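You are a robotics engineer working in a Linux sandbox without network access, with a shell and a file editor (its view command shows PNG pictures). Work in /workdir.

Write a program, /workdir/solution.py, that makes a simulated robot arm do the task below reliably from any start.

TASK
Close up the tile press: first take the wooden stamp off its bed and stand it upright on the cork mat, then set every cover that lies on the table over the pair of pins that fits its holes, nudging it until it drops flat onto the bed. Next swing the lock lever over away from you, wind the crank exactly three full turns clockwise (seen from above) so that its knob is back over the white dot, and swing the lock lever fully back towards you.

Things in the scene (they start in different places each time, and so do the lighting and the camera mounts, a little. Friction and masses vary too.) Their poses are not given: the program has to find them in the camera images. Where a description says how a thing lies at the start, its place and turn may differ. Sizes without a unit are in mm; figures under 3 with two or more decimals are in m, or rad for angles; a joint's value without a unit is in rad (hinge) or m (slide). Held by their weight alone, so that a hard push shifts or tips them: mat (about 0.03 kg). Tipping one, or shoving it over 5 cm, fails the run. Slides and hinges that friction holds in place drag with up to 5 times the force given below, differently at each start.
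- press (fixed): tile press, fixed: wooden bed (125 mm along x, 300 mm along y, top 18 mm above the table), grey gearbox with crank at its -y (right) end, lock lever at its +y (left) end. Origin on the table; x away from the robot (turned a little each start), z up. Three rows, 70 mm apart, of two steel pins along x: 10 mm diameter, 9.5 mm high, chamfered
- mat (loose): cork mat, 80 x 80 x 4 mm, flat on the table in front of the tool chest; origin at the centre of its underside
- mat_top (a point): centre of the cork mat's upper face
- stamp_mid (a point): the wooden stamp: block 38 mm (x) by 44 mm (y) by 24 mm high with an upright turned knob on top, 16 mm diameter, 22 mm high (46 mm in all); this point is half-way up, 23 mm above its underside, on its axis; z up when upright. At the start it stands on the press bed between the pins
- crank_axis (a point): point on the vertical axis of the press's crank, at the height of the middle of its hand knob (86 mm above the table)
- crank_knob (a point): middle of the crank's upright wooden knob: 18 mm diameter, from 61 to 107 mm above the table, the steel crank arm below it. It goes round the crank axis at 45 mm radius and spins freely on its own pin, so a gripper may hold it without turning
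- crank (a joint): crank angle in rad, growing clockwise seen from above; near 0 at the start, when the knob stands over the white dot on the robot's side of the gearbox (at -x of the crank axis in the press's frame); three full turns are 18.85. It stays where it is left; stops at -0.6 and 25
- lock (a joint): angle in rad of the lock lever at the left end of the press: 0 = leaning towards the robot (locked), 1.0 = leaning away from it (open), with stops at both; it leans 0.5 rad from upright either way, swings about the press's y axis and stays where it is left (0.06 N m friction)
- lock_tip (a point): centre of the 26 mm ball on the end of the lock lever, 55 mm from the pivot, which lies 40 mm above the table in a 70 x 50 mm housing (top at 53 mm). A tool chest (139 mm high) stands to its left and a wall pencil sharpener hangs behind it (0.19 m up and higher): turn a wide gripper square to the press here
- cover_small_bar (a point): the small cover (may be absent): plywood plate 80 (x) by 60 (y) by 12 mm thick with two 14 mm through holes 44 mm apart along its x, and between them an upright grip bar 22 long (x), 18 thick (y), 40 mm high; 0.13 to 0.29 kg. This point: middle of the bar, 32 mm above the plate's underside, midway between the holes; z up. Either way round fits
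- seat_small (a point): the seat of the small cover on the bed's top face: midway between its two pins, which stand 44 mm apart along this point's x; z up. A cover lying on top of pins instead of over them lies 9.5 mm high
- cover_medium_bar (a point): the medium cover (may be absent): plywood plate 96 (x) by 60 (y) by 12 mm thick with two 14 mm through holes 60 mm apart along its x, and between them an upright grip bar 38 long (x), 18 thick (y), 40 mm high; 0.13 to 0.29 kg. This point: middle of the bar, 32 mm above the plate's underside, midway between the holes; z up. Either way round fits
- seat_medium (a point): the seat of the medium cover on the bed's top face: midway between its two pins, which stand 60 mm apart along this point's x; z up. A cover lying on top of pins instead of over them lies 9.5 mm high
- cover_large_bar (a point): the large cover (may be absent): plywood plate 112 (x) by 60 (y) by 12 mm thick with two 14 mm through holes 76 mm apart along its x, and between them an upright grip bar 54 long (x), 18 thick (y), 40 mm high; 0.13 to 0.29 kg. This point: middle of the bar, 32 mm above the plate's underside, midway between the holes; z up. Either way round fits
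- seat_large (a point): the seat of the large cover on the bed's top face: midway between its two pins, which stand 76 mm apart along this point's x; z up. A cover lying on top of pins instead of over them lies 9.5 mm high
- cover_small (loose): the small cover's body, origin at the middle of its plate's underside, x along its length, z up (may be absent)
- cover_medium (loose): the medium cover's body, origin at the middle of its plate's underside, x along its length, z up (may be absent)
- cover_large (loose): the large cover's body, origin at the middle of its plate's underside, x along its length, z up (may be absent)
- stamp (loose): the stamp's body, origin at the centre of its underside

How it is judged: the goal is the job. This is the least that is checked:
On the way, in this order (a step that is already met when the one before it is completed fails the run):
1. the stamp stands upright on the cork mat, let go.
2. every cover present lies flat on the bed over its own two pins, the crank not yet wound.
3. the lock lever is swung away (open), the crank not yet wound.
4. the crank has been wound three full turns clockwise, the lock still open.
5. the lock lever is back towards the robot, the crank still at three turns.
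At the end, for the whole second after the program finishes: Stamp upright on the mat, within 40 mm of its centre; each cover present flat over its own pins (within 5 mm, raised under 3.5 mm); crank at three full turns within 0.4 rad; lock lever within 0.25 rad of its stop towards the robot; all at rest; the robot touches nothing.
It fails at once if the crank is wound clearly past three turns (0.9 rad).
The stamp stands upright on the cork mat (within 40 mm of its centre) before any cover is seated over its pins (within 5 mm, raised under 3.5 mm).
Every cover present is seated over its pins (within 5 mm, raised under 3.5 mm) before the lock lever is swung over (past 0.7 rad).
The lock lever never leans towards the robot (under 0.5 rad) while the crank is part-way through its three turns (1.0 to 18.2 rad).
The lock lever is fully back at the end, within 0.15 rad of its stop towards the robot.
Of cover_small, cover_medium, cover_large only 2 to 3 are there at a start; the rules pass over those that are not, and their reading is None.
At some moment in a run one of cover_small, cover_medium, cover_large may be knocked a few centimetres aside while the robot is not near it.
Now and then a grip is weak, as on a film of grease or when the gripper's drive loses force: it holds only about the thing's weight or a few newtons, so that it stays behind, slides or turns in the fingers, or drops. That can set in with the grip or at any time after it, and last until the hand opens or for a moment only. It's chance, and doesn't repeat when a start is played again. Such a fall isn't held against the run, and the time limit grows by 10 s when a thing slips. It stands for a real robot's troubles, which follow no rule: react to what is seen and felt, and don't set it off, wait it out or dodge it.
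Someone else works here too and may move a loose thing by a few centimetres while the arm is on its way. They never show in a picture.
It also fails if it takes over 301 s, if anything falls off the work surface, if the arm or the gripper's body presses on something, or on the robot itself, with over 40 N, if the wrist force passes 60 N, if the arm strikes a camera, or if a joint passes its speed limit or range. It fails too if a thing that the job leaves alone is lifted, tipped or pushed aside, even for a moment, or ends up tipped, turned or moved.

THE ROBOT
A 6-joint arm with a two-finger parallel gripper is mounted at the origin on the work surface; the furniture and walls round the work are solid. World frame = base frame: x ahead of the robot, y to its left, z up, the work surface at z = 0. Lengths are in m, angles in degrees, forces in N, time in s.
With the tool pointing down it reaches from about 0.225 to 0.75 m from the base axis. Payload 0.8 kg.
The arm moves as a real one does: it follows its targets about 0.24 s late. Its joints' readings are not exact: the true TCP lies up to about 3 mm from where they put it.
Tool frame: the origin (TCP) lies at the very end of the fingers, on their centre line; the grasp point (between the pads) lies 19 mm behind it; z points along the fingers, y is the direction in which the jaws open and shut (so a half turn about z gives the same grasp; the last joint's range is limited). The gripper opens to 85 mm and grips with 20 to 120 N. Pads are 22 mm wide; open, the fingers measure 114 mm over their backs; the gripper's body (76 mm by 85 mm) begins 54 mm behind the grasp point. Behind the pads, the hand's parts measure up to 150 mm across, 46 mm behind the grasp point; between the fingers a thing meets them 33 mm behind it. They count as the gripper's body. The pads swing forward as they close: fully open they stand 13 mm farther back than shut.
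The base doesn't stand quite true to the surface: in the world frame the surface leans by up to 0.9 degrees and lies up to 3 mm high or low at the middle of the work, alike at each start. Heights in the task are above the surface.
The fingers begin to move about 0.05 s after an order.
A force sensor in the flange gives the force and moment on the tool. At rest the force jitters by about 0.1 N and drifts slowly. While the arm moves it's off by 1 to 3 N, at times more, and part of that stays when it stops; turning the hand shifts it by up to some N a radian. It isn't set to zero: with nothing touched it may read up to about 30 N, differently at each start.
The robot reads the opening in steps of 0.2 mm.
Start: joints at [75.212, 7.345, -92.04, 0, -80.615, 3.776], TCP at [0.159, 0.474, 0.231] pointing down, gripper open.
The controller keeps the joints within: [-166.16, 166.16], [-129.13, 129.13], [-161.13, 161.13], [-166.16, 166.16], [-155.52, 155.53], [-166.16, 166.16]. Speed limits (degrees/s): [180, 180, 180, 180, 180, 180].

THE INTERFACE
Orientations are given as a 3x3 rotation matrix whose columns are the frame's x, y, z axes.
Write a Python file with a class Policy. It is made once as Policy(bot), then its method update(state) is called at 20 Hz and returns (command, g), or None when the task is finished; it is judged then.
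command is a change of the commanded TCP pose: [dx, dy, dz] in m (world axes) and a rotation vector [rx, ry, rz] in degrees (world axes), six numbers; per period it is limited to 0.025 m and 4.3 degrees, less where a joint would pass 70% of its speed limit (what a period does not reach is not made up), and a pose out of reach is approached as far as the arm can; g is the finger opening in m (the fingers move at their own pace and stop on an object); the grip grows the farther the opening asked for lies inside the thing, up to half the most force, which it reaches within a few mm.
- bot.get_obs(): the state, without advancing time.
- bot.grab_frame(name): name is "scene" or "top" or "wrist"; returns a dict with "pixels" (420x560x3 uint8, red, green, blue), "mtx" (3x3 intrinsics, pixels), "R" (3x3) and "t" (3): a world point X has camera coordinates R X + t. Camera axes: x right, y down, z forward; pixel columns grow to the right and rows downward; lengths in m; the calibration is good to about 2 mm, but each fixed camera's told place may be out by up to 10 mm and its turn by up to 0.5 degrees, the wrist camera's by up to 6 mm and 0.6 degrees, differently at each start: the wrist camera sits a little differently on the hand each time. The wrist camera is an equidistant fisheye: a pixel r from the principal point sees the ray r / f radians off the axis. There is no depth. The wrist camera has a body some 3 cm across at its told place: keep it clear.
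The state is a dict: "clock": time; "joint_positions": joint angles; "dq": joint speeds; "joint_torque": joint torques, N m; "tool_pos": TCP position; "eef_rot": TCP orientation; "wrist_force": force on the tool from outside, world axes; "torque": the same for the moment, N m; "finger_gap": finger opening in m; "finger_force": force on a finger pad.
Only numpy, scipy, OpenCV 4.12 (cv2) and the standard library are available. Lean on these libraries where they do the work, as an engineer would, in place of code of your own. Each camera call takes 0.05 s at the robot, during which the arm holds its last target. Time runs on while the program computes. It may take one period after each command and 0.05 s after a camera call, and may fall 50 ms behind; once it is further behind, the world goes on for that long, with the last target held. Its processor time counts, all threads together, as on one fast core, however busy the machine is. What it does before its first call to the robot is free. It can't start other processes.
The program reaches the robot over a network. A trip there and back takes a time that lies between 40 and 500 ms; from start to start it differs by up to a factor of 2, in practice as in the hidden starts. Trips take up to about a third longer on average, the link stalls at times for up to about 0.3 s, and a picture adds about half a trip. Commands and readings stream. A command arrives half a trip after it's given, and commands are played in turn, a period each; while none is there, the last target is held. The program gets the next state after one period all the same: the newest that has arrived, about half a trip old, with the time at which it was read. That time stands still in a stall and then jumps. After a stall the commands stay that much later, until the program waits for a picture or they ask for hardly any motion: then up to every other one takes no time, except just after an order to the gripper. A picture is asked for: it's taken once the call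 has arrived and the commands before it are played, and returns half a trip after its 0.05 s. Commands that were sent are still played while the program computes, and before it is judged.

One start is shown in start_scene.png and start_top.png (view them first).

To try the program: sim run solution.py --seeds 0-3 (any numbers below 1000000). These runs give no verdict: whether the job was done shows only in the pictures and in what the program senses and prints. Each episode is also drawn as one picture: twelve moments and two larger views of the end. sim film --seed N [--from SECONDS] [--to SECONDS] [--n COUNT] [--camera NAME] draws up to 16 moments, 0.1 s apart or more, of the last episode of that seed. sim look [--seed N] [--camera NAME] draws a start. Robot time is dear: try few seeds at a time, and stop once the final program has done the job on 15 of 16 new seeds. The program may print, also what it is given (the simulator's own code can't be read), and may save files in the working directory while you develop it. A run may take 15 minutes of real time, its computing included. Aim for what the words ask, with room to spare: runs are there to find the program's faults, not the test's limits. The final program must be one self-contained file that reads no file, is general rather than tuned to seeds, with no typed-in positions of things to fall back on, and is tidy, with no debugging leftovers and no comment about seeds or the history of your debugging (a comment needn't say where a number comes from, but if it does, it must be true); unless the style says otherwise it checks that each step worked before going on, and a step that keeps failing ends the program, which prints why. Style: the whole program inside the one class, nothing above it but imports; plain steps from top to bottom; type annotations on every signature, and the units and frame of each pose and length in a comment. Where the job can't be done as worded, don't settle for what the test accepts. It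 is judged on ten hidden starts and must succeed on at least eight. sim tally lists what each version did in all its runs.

View /workdir/start_scene.png

View /workdir/start_top.png

```bash
cd /workdir; ls -la; sim --help; sim run --help; sim look --help; sim film --help; nproc; python3 -c "import cv2,scipy,numpy;print(cv2.__version__,scipy.__version__,numpy.__version__)"
```

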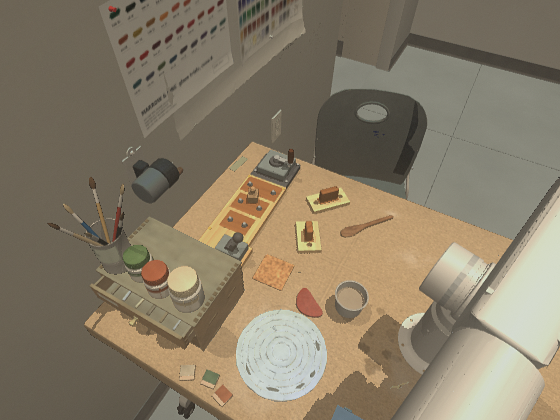

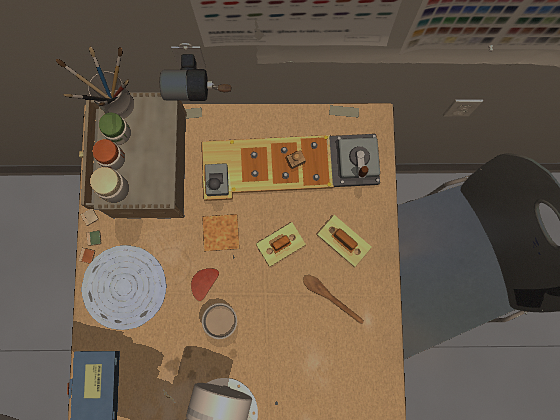

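```text
total 684
drwxr-xr-x  3 agent agent   4096 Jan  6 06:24 .
drwxr-xr-x 23 root  root    4096 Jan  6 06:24 ..
drwxr-xr-x  2 agent agent   4096 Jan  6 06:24 pics
-rw-r--r--  1 agent agent 338545 Jan  1  1970 start_scene.png
-rw-r--r--  1 agent agent 347842 Jan  1  1970 start_top.png
usage: sim [-h] {run,look,film,tally} ...

positional arguments:
  {run,look,film,tally}

options:
  -h, --help            show this help message and exit
usage: sim run [-h] [--seeds SEEDS] [--film] program

positional arguments:
  program

options:
  -h, --help     show this help message and exit
  --seeds SEEDS
  --film
usage: sim look [-h] [--seed SEED] [--camera CAMERA]

options:
  -h, --help       show this help message and exit
  --seed SEED
  --camera CAMERA
usage: sim film [-h] [--seed SEED] [--from START] [--to STOP] [--n N]
                [--camera CAMERA]

options:
  -h, --help       show this help message and exit
  --seed SEED
  --from START
  --to STOP
  --n N
  --camera CAMERA
4
4.12.0 1.16.1 2.3.5
```

```bash
cd /workdir; for s in 0 1 2 3 4 5; do sim look --seed $s --camera top; done; sim look --seed 0 --camera wrist; sim look --seed 1;  ls pics; sim tally
```

```text
picture: /workdir/pics/look_1.png
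picture: /workdir/pics/look_2.png
picture: /workdir/pics/look_3.png
picture: /workdir/pics/look_4.png
picture: /workdir/pics/look_5.png
picture: /workdir/pics/look_6.png
picture: /workdir/pics/look_7.png
picture: /workdir/pics/look_8.png
look_1.png
look_2.png
look_3.png
look_4.png
look_5.png
look_6.png
look_7.png
look_8.png
no runs yet
```

```bash
cd /workdir; python3 -c "
import cv2,numpy as np
ims=[cv2.imread(f'pics/look_{i}.png') for i in range(1,9)]
print([i.shape for i in ims])
c=[cv2.resize(i[80:340,150:430],None,fx=2.2,fy=2.2,interpolation=cv2.INTER_CUBIC) for i in ims[:6]]
cv2.imwrite('m.png',np.vstack([np.hstack(c[:3]),np.hstack(c[3:])]))
"
```

View /workdir/m.png

View /workdir/pics/look_7.png

View /workdir/pics/look_8.png

```text
[(420, 560, 3), (420, 560, 3), (420, 560, 3), (420, 560, 3), (420, 560, 3), (420, 560, 3), (420, 560, 3), (420, 560, 3)]
```

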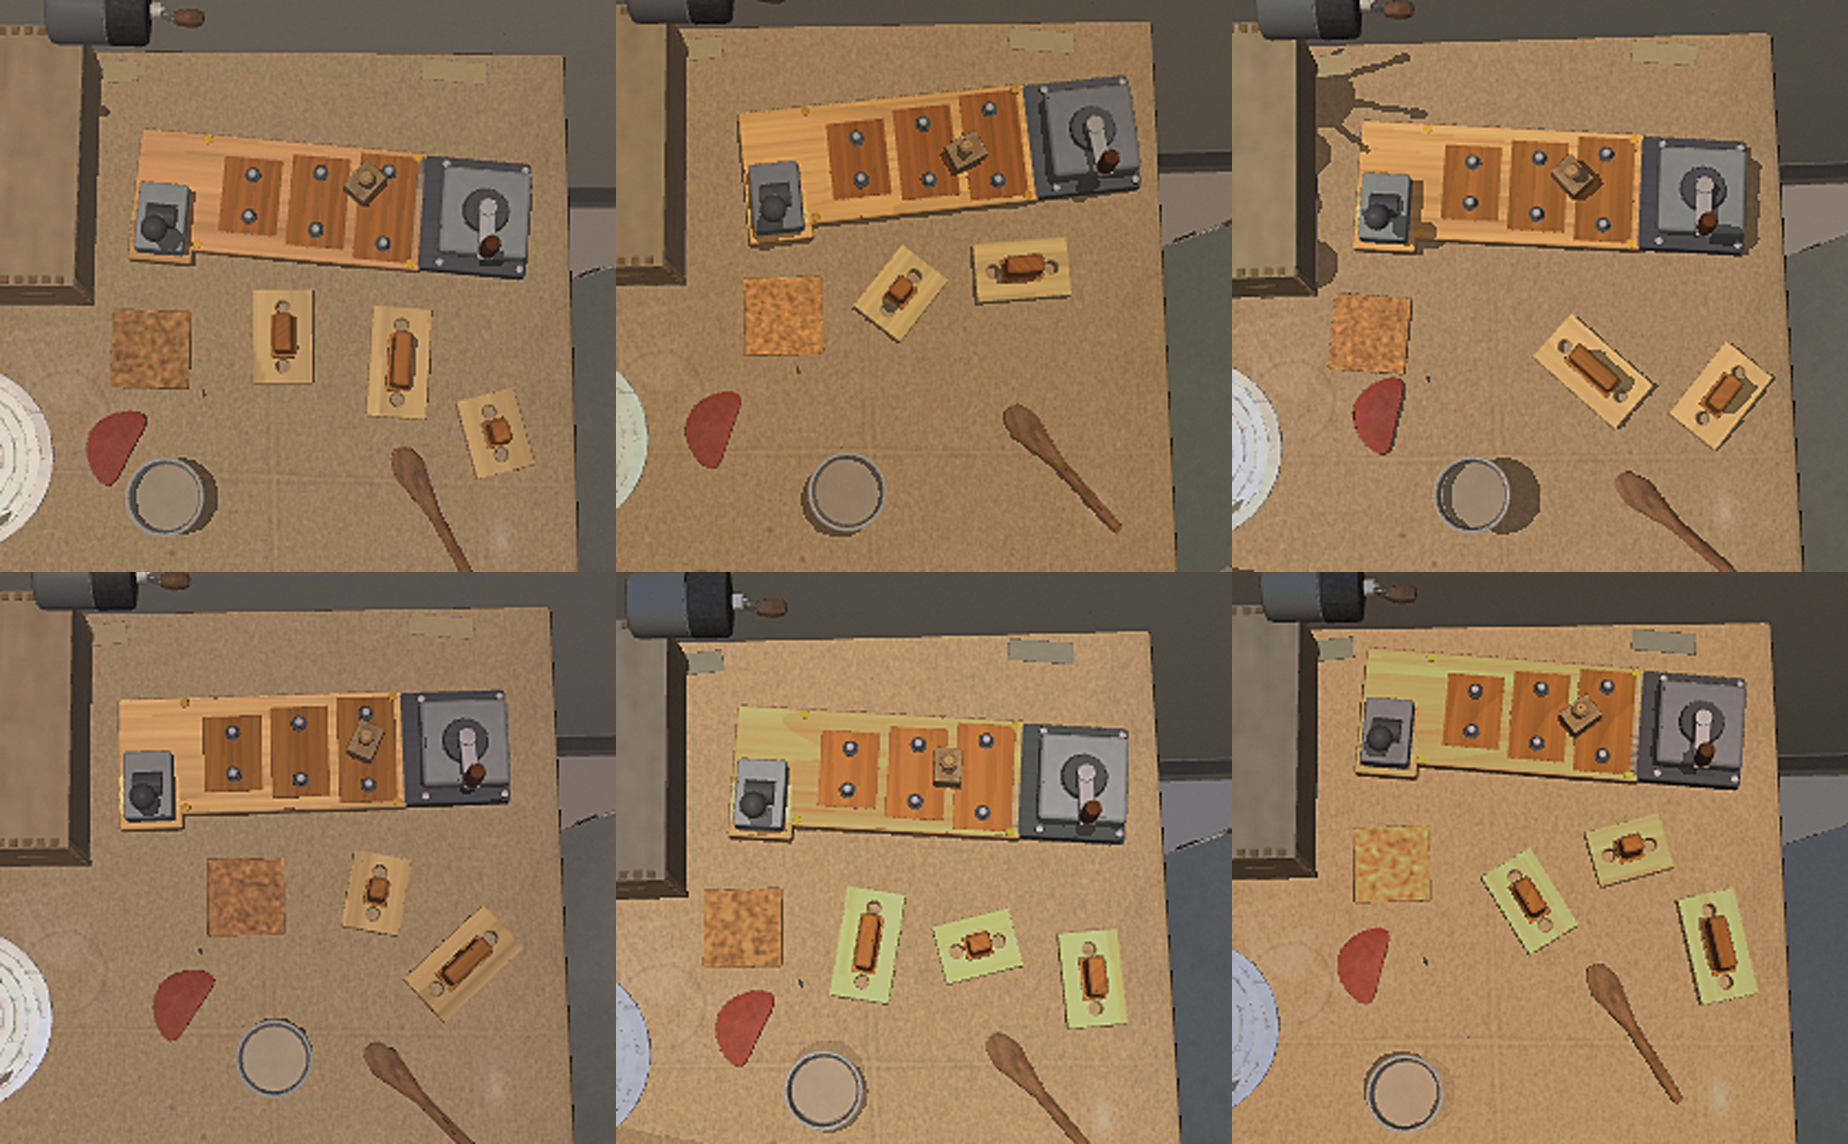

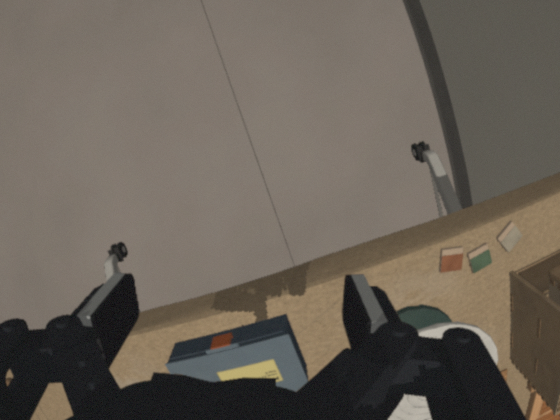

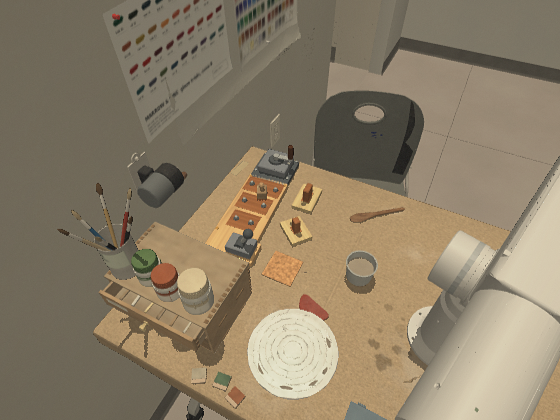

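```bash
cd /workdir; mkdir -p data; cat > probe0.py <<'E'
import numpy as np, pickle, time, os
class Policy:
    def __init__(s,bot):
        s.bot=bot
        np.set_printoptions(precision=4,suppress=True)
        o=bot.get_obs(); print(o)
        d={}
        for n in ['top','scene','wrist']:
            f=bot.grab_frame(n); d[n]=f
            print(n,f.keys(),f['mtx'],f['R'],-f['R'].T@f['t'],bot.get_obs()['clock'])
        R=np.array(o['eef_rot'])
        print('cam in tool',R.T@(-f['R'].T@f['t']-o['tool_pos']),R.T@f['R'].T)
        k=len(os.listdir('data'))
        pickle.dump(d,open(f'data/start{k}.pkl','wb'))
    def update(s,st): return None
E
sim run probe0.py --seeds 0-1
```

```text
seed 0: ran (2.32 s)
  peaks (forces smoothed over 0.04 s; joint_speed as a share of its limit): {'wrist_N': 0.02, 'joint_speed': 0.0}
  printed:
    {'clock': 0.0, 'joint_positions': array([ 75.2123,   7.369 , -92.0414,   0.0082, -80.6149,   3.7756]), 'dq': array([ 0.0211, -0.0195, -0.0462, -0.0269, -0.0546, -0.0048]), 'joint_torque': array([ -0.0646, -15.4351,  13.9276,  -0.5345,   0.0142,   0.0046]), 'tool_pos': array([0.1591, 0.474 , 0.2311]), 'eef_rot': array([[ 0.3182,  0.948 , -0.0003],
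           [ 0.948 , -0.3182, -0.0004],
           [-0.0005, -0.0001, -1.    ]]), 'wrist_force': array([  6.4764,  12.1484, -20.3295]), 'torque': array([ 0.2998, -0.3829, -0.132 ]), 'finger_force': 0.0, 'finger_gap': 0.085434}
    top dict_keys(['pixels', 'mtx', 'R', 't']) [[612.7848   0.     283.5193]
     [  0.     612.7848 206.5015]
     [  0.       0.       1.    ]] [[-0.0002 -1.      0.0064]
     [-0.9866 -0.0008 -0.1632]
     [ 0.1632 -0.0064 -0.9866]] [ 0.237  -0.1031  1.3797] 0.2417
    scene dict_keys(['pixels', 'mtx', 'R', 't']) [[387.1962   0.     279.4966]
     [  0.     387.1962 211.3343]
     [  0.       0.       1.    ]] [[-0.919  -0.3941 -0.0091]
     [-0.2907  0.6933 -0.6594]
     [ 0.2662 -0.6033 -0.7518]] [0.149  0.4593 0.8282] 0.575
    wrist dict_keys(['pixels', 'mtx', 'R', 't']) [[364.0286   0.     277.3983]
     [  0.     364.0286 208.5324]
     [  0.       0.       1.    ]] [[ 0.9479 -0.3185  0.0012]
     [-0.3068 -0.9122  0.2716]
     [-0.0854 -0.2578 -0.9624]] [0.198  0.5337 0.3731] 0.925
    cam in tool [ 0.069   0.0179 -0.1421] [[-0.0003 -0.9625 -0.2712]
     [ 1.     -0.0006  0.0011]
     [-0.0013 -0.2712  0.9625]]
seed 1: ran (2.21 s)
  peaks (forces smoothed over 0.04 s; joint_speed as a share of its limit): {'wrist_N': 0.02, 'joint_speed': 0.0}
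  printed:
    {'clock': 0.0, 'joint_positions': array([ 75.2125,   7.3691, -92.0416,   0.0081, -80.6149,   3.7758]), 'dq': array([-0.0135,  0.0049, -0.0388, -0.0081,  0.0417,  0.0388]), 'joint_torque': array([ -0.0622, -15.4499,  13.9333,  -0.5328,   0.0267,   0.0106]), 'tool_pos': array([0.1591, 0.474 , 0.2311]), 'eef_rot': array([[ 0.3182,  0.948 , -0.0002],
           [ 0.948 , -0.3182, -0.0004],
           [-0.0005, -0.0001, -1.    ]]), 'wrist_force': array([  1.7264, -11.7948,  -5.248 ]), 'torque': array([-0.1184,  0.0503, -0.1322]), 'finger_force': 0.0, 'finger_gap': 0.085434}
    top dict_keys(['pixels', 'mtx', 'R', 't']) [[612.7848   0.     283.5193]
     [  0.     612.7848 206.5015]
     [  0.       0.       1.    ]] [[-0.019  -0.9998  0.0059]
     [-0.9901  0.018  -0.1394]
     [ 0.1393 -0.0084 -0.9902]] [ 0.2318 -0.1123  1.3721] 0.2083
    scene dict_keys(['pixels', 'mtx', 'R', 't']) [[387.1962   0.     279.4966]
     [  0.     387.1962 211.3343]
     [  0.       0.       1.    ]] [[-0.8922 -0.4517  0.0014]
     [-0.3412  0.6718 -0.6575]
     [ 0.296  -0.587  -0.7535]] [0.1669 0.4788 0.8269] 0.5333
    wrist dict_keys(['pixels', 'mtx', 'R', 't']) [[364.0286   0.     277.3983]
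     [  0.     364.0286 208.5324]
     [  0.       0.       1.    ]] [[ 0.9479 -0.3185  0.0012]
     [-0.3068 -0.9122  0.2716]
     [-0.0854 -0.2578 -0.9624]] [0.198  0.5338 0.3731] 0.8333
    cam in tool [ 0.069   0.0179 -0.1421] [[-0.0003 -0.9625 -0.2712]
     [ 1.     -0.0006  0.0011]
     [-0.0013 -0.2712  0.9625]]
2 run
```

```bash
cd /workdir; cat > viz.py <<'E'
import numpy as np,cv2,pickle
def proj(f,X,fish):
    c=X@f['R'].T+f['t']; K=f['mtx']
    if fish:
        r=np.hypot(c[...,0],c[...,1])+1e-12; s=np.arctan2(r,c[...,2])/r
    else: s=1/c[...,2]
    return np.stack([K[0,0]*c[...,0]*s+K[0,2],K[1,1]*c[...,1]*s+K[1,2]],-1)
def rect(f,z,x0,x1,y0,y1,res,fish=False,grid=0.05):
    xs=np.arange(x1,x0,-res); ys=np.arange(y1,y0,-res)
    X=np.stack([*np.meshgrid(xs,ys,indexing='ij'),np.full((len(xs),len(ys)),z)],-1)
    p=proj(f,X,fish).astype(np.float32)
    im=cv2.remap(f['pixels'][...,::-1].copy(),p[...,0],p[...,1],cv2.INTER_CUBIC)
    if grid:
      for x in np.arange(np.ceil(x0/grid)*grid,x1,grid):
        r=int(round((x1-x)/res)); cv2.line(im,(0,r),(im.shape[1],r),(255,255,0),1); cv2.putText(im,'%.2f'%x,(0,r),0,.45,(255,255,255))
      for y in np.arange(np.ceil(y0/grid)*grid,y1,grid):
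        c=int(round((y1-y)/res)); cv2.line(im,(c,0),(c,im.shape[0]),(255,255,0),1); cv2.putText(im,'%.2f'%y,(c,12),0,.45,(255,255,255))
    return im
E
python3 -c "
from viz import *
d=pickle.load(open('data/start0.pkl','rb'))
cv2.imwrite('m.png',rect(d['top'],0.018,0,0.75,-0.5,0.45,0.0007))"
```

View /workdir/m.png

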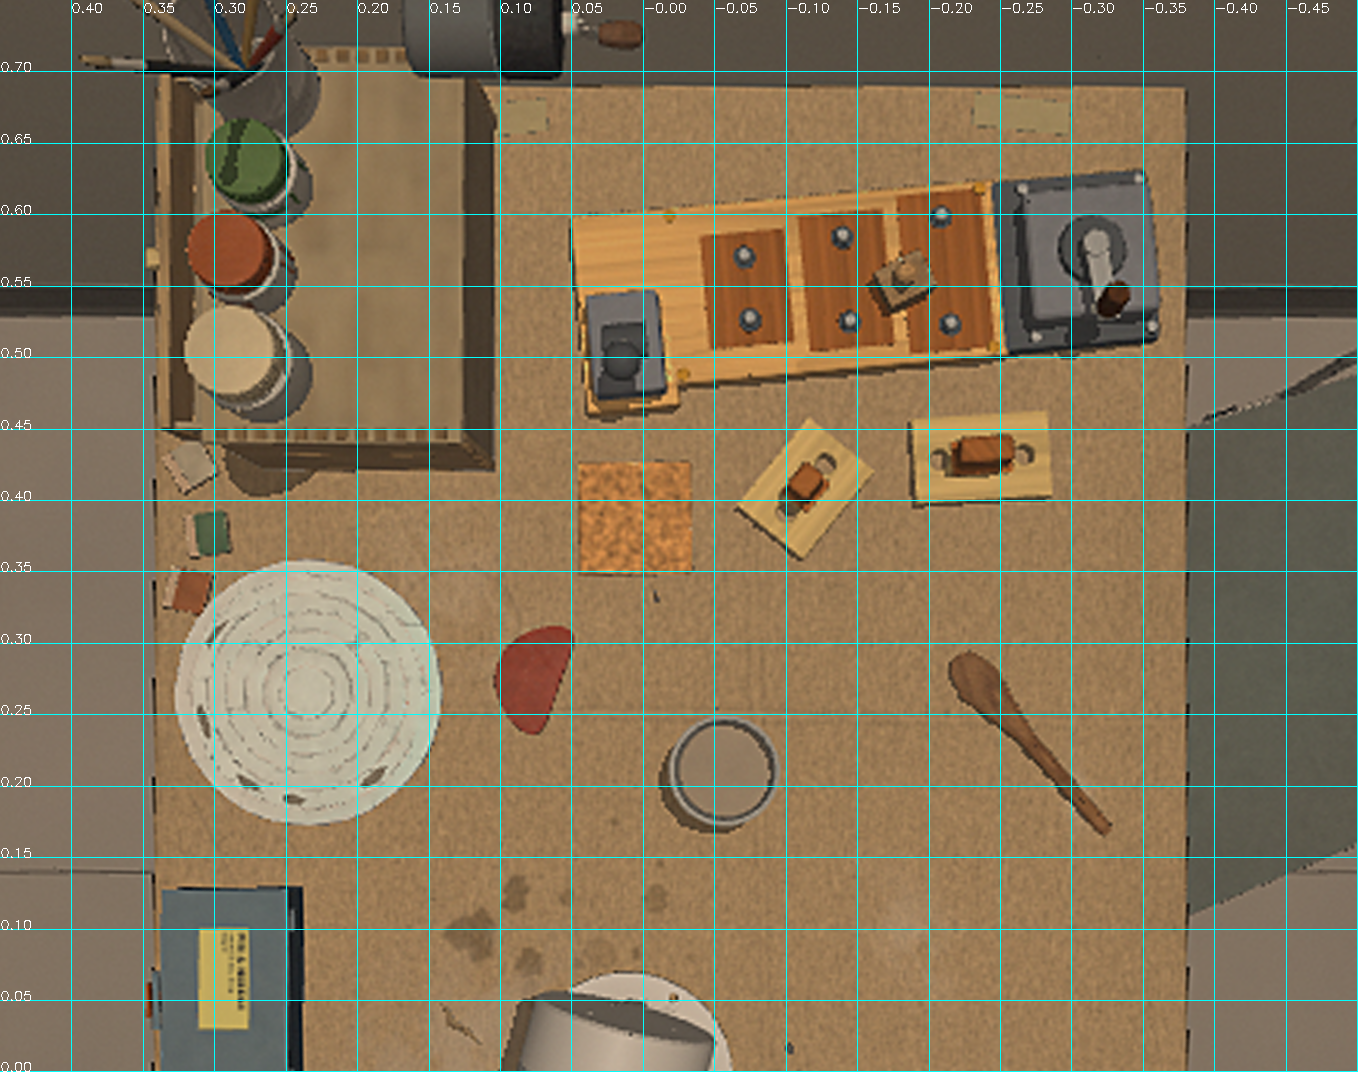

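```bash
cd /workdir; cat > probe1.py <<'E'
import numpy as np, pickle, time, os
from scipy.spatial.transform import Rotation as Rot
def down(h):
    c,s=np.cos(np.radians(h)),np.sin(np.radians(h))
    return np.array([[c,s,0],[s,-c,0],[0,0,-1.]])
class Policy:
    def __init__(s,bot):
        s.bot=bot
        np.set_printoptions(precision=4,suppress=True)
        s.st=o=bot.get_obs(); s.p=np.array(o['tool_pos']); s.R=np.array(o['eef_rot']); s.g=0.085
        s.log=[]; s.fr=[]; s.gen=s.run()
    def update(s,st):
        s.st=st; s.log.append((dict(st),s.p.copy()))
        return next(s.gen,None)
    def move(s,p,h,v=0.25):
        p0=s.p.copy(); R0=s.R.copy(); rv=Rot.from_matrix(down(h)@R0.T).as_rotvec()
        n=int(max(np.linalg.norm(p-p0)/v,np.degrees(np.linalg.norm(rv))/50,0.3)*1.5/0.05)
        a0=0
        for i in range(1,n+1):
            u=i/n; a=u*u*(3-2*u); d=(a-a0); a0=a
            s.p=s.p+d*(p-p0)
            yield np.r_[d*(p-p0),np.degrees(rv)*d],s.g
        s.R=down(h)
    def wait(s,n):
        for i in range(n): yield np.zeros(6),s.g
    def snap(s,n):
        f=s.bot.grab_frame(n); f['name']=n; f['st']=dict(s.st); f['cmd']=s.p.copy(); s.fr.append(f)
    def run(s):
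        for n in ['top','scene','wrist']: s.snap(n)
        yield from s.move(np.array([0.33,0.0,0.23]),0)
        for p,h in [((0.38,-0.05,0.15),0),((0.38,-0.2,0.15),0),((0.5,-0.14,0.16),0),((0.52,-0.14,0.09),0),((0.55,-0.16,0.12),70),((0.55,-0.12,0.12),-80),((0.55,-0.27,0.15),-90),((0.53,-0.27,0.15),-140),((0.5,-0.05,0.15),0),((0.48,-0.0,0.15),-90),((0.37,-0.0,0.09),-90),((0.37,-0.12,0.09),-90),((0.37,-0.22,0.09),-40)]:
            yield from s.move(np.array(p),h)
            yield from s.wait(16)
            s.snap('wrist')
            yield from s.wait(2)
            print(s.st['clock'],s.st['tool_pos']-s.p,s.st['joint_positions'],s.st['wrist_force'])
        s.snap('top');s.snap('scene')
        k=len(os.listdir('data'))
        pickle.dump((s.fr,s.log),open(f'data/hover{k}.pkl','wb')); print(k)
E
sim run probe1.py --seeds 1;sim run probe1.py --seeds 4
```

```text
seed 1: ran (42.98 s)
  peaks (forces smoothed over 0.04 s; joint_speed as a share of its limit): {'wrist_N': 0.97, 'joint_speed': 0.33}; upsets: ['cover_medium knocked at 34.6 s']
  printed:
    5.6417 [0.0001 0.     0.0003] [  -2.5703   -7.8168 -117.6272   -0.0111  -70.1578   -2.563 ] [ -2.3409 -11.1608  -4.8705]
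    7.7583 [ 0.     -0.      0.0002] [ -23.3655   -0.319  -110.5849   -0.011   -69.7072  -23.3636] [ -2.4823 -11.7583  -5.2356]
    9.775 [0.     0.     0.0002] [-12.0184  12.8977 -94.8313   0.0115 -72.2439 -12.0037] [ -2.6741 -11.4148  -4.795 ]
    11.3917 [ 0.0001 -0.      0.0003] [-11.5707  19.8029 -95.6696  -0.0012 -64.4946 -11.5595] [ -1.5796 -11.6005  -5.2194]
    14.65 [ 0.     -0.      0.0002] [-12.9458  22.9571 -87.4586   0.0226 -69.5748 -82.9437] [  1.5886 -11.5198  -5.3619]
    20.3167 [0.     0.     0.0002] [ -8.9485  21.5077 -89.3787  -0.0275 -69.1115  71.0723] [-3.7412 -7.8246 -5.5218]
    22.4417 [ 0.     -0.      0.0002] [-23.0537  27.5552 -77.2928  -0.0418 -75.1483  66.958 ] [-2.9251 -6.4429 -5.1701]
    25.1083 [0.0001 0.     0.0002] [-23.8182  24.8114 -81.034   -0.0191 -74.1728 116.197 ] [-0.0786 -4.9509 -5.2757]
    30.5167 [ 0.     -0.      0.0002] [ -1.9602  10.8915 -98.5044  -0.008  -70.5782  -1.9474] [ -2.2444 -12.0656  -5.5589]
    34.375 [0.     0.     0.0002] [   3.9388    7.5239 -102.3291   -0.0243  -70.1552   93.9583] [-3.2255 -7.4546 -5.2667]
    36.3583 [ 0.0001 -0.      0.0002] [   5.1118   -5.5307 -123.7983   -0.0301  -61.7397   95.1364] [-3.3878 -6.4397 -4.5537]
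    38.275 [0.     0.0001 0.0002] [ -13.094    -2.428  -120.8929   -0.0303  -61.5359   76.9226] [-2.4279 -6.2237 -5.1598]
    40.975 [ 0.     -0.0001  0.0002] [ -26.346     4.0501 -114.33     -0.0302  -61.5947   13.6694] [-3.4312 -8.846  -4.7554]
    2
seed 1 drawn, picture: /workdir/pics/film_3_1.png
1 run
seed 4: ran (41.32 s)
  peaks (forces smoothed over 0.04 s; joint_speed as a share of its limit): {'wrist_N': 0.97, 'joint_speed': 0.33}
  printed:
    5.3333 [0.     0.0001 0.0004] [  -2.5621   -7.8288 -117.6282   -0.0097  -70.1631   -2.5608] [-13.5387   2.1392  -4.093 ]
    7.35 [0.     0.     0.0002] [ -23.3628   -0.3197 -110.5855   -0.0099  -69.7074  -23.3629] [-13.4538   2.0521  -4.148 ]
    9.275 [0.     0.     0.0002] [-12.0195  12.8972 -94.8317   0.0149 -72.2435 -12.0036] [-14.5775   1.3002  -3.9845]
    10.7917 [ 0.0001 -0.      0.0003] [-11.5707  19.8013 -95.6694  -0.002  -64.4954 -11.5592] [-14.7003   1.8578  -4.159 ]
    13.9667 [ 0.     -0.      0.0002] [-12.9458  22.9573 -87.4587   0.024  -69.5745 -82.9433] [-13.8832  -0.3621  -4.1694]
    19.5333 [0.     0.     0.0002] [ -8.9485  21.5079 -89.3784  -0.0275 -69.112   71.072 ] [-11.2158   2.2121  -3.9033]
    21.5417 [0.     0.     0.0002] [-23.0515  27.5547 -77.2934  -0.0424 -75.1485  66.9582] [-11.0772   2.7529  -4.2937]
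    24.125 [0.0001 0.     0.0002] [-23.8184  24.8114 -81.0334  -0.0193 -74.173  116.1969] [-9.4803  0.6043 -4.1975]
    29.4417 [ 0.     -0.      0.0002] [ -1.9602  10.8918 -98.5045  -0.0083 -70.5782  -1.947 ] [-13.8984   2.1785  -4.3581]
    33.2167 [0.     0.     0.0002] [   3.9384    7.5241 -102.3288   -0.0237  -70.1554   93.958 ] [-10.7628   2.5163  -4.9141]
    35.075 [ 0.0001 -0.      0.0003] [   5.1105   -5.5235 -123.7891   -0.0305  -61.7415   95.1359] [-10.0481   1.7836  -4.3037]
    36.9167 [0.0001 0.0001 0.0002] [ -13.0926   -2.4284 -120.893    -0.0305  -61.5361   76.9228] [-10.1711   2.9899  -4.4239]
    39.5333 [ 0.0001 -0.      0.0002] [ -26.3414    4.0483 -114.3314   -0.0305  -61.5928   13.6743] [-12.5749   3.4352  -4.3702]
    3
seed 4 drawn, picture: /workdir/pics/film_4_4.png
1 run
```

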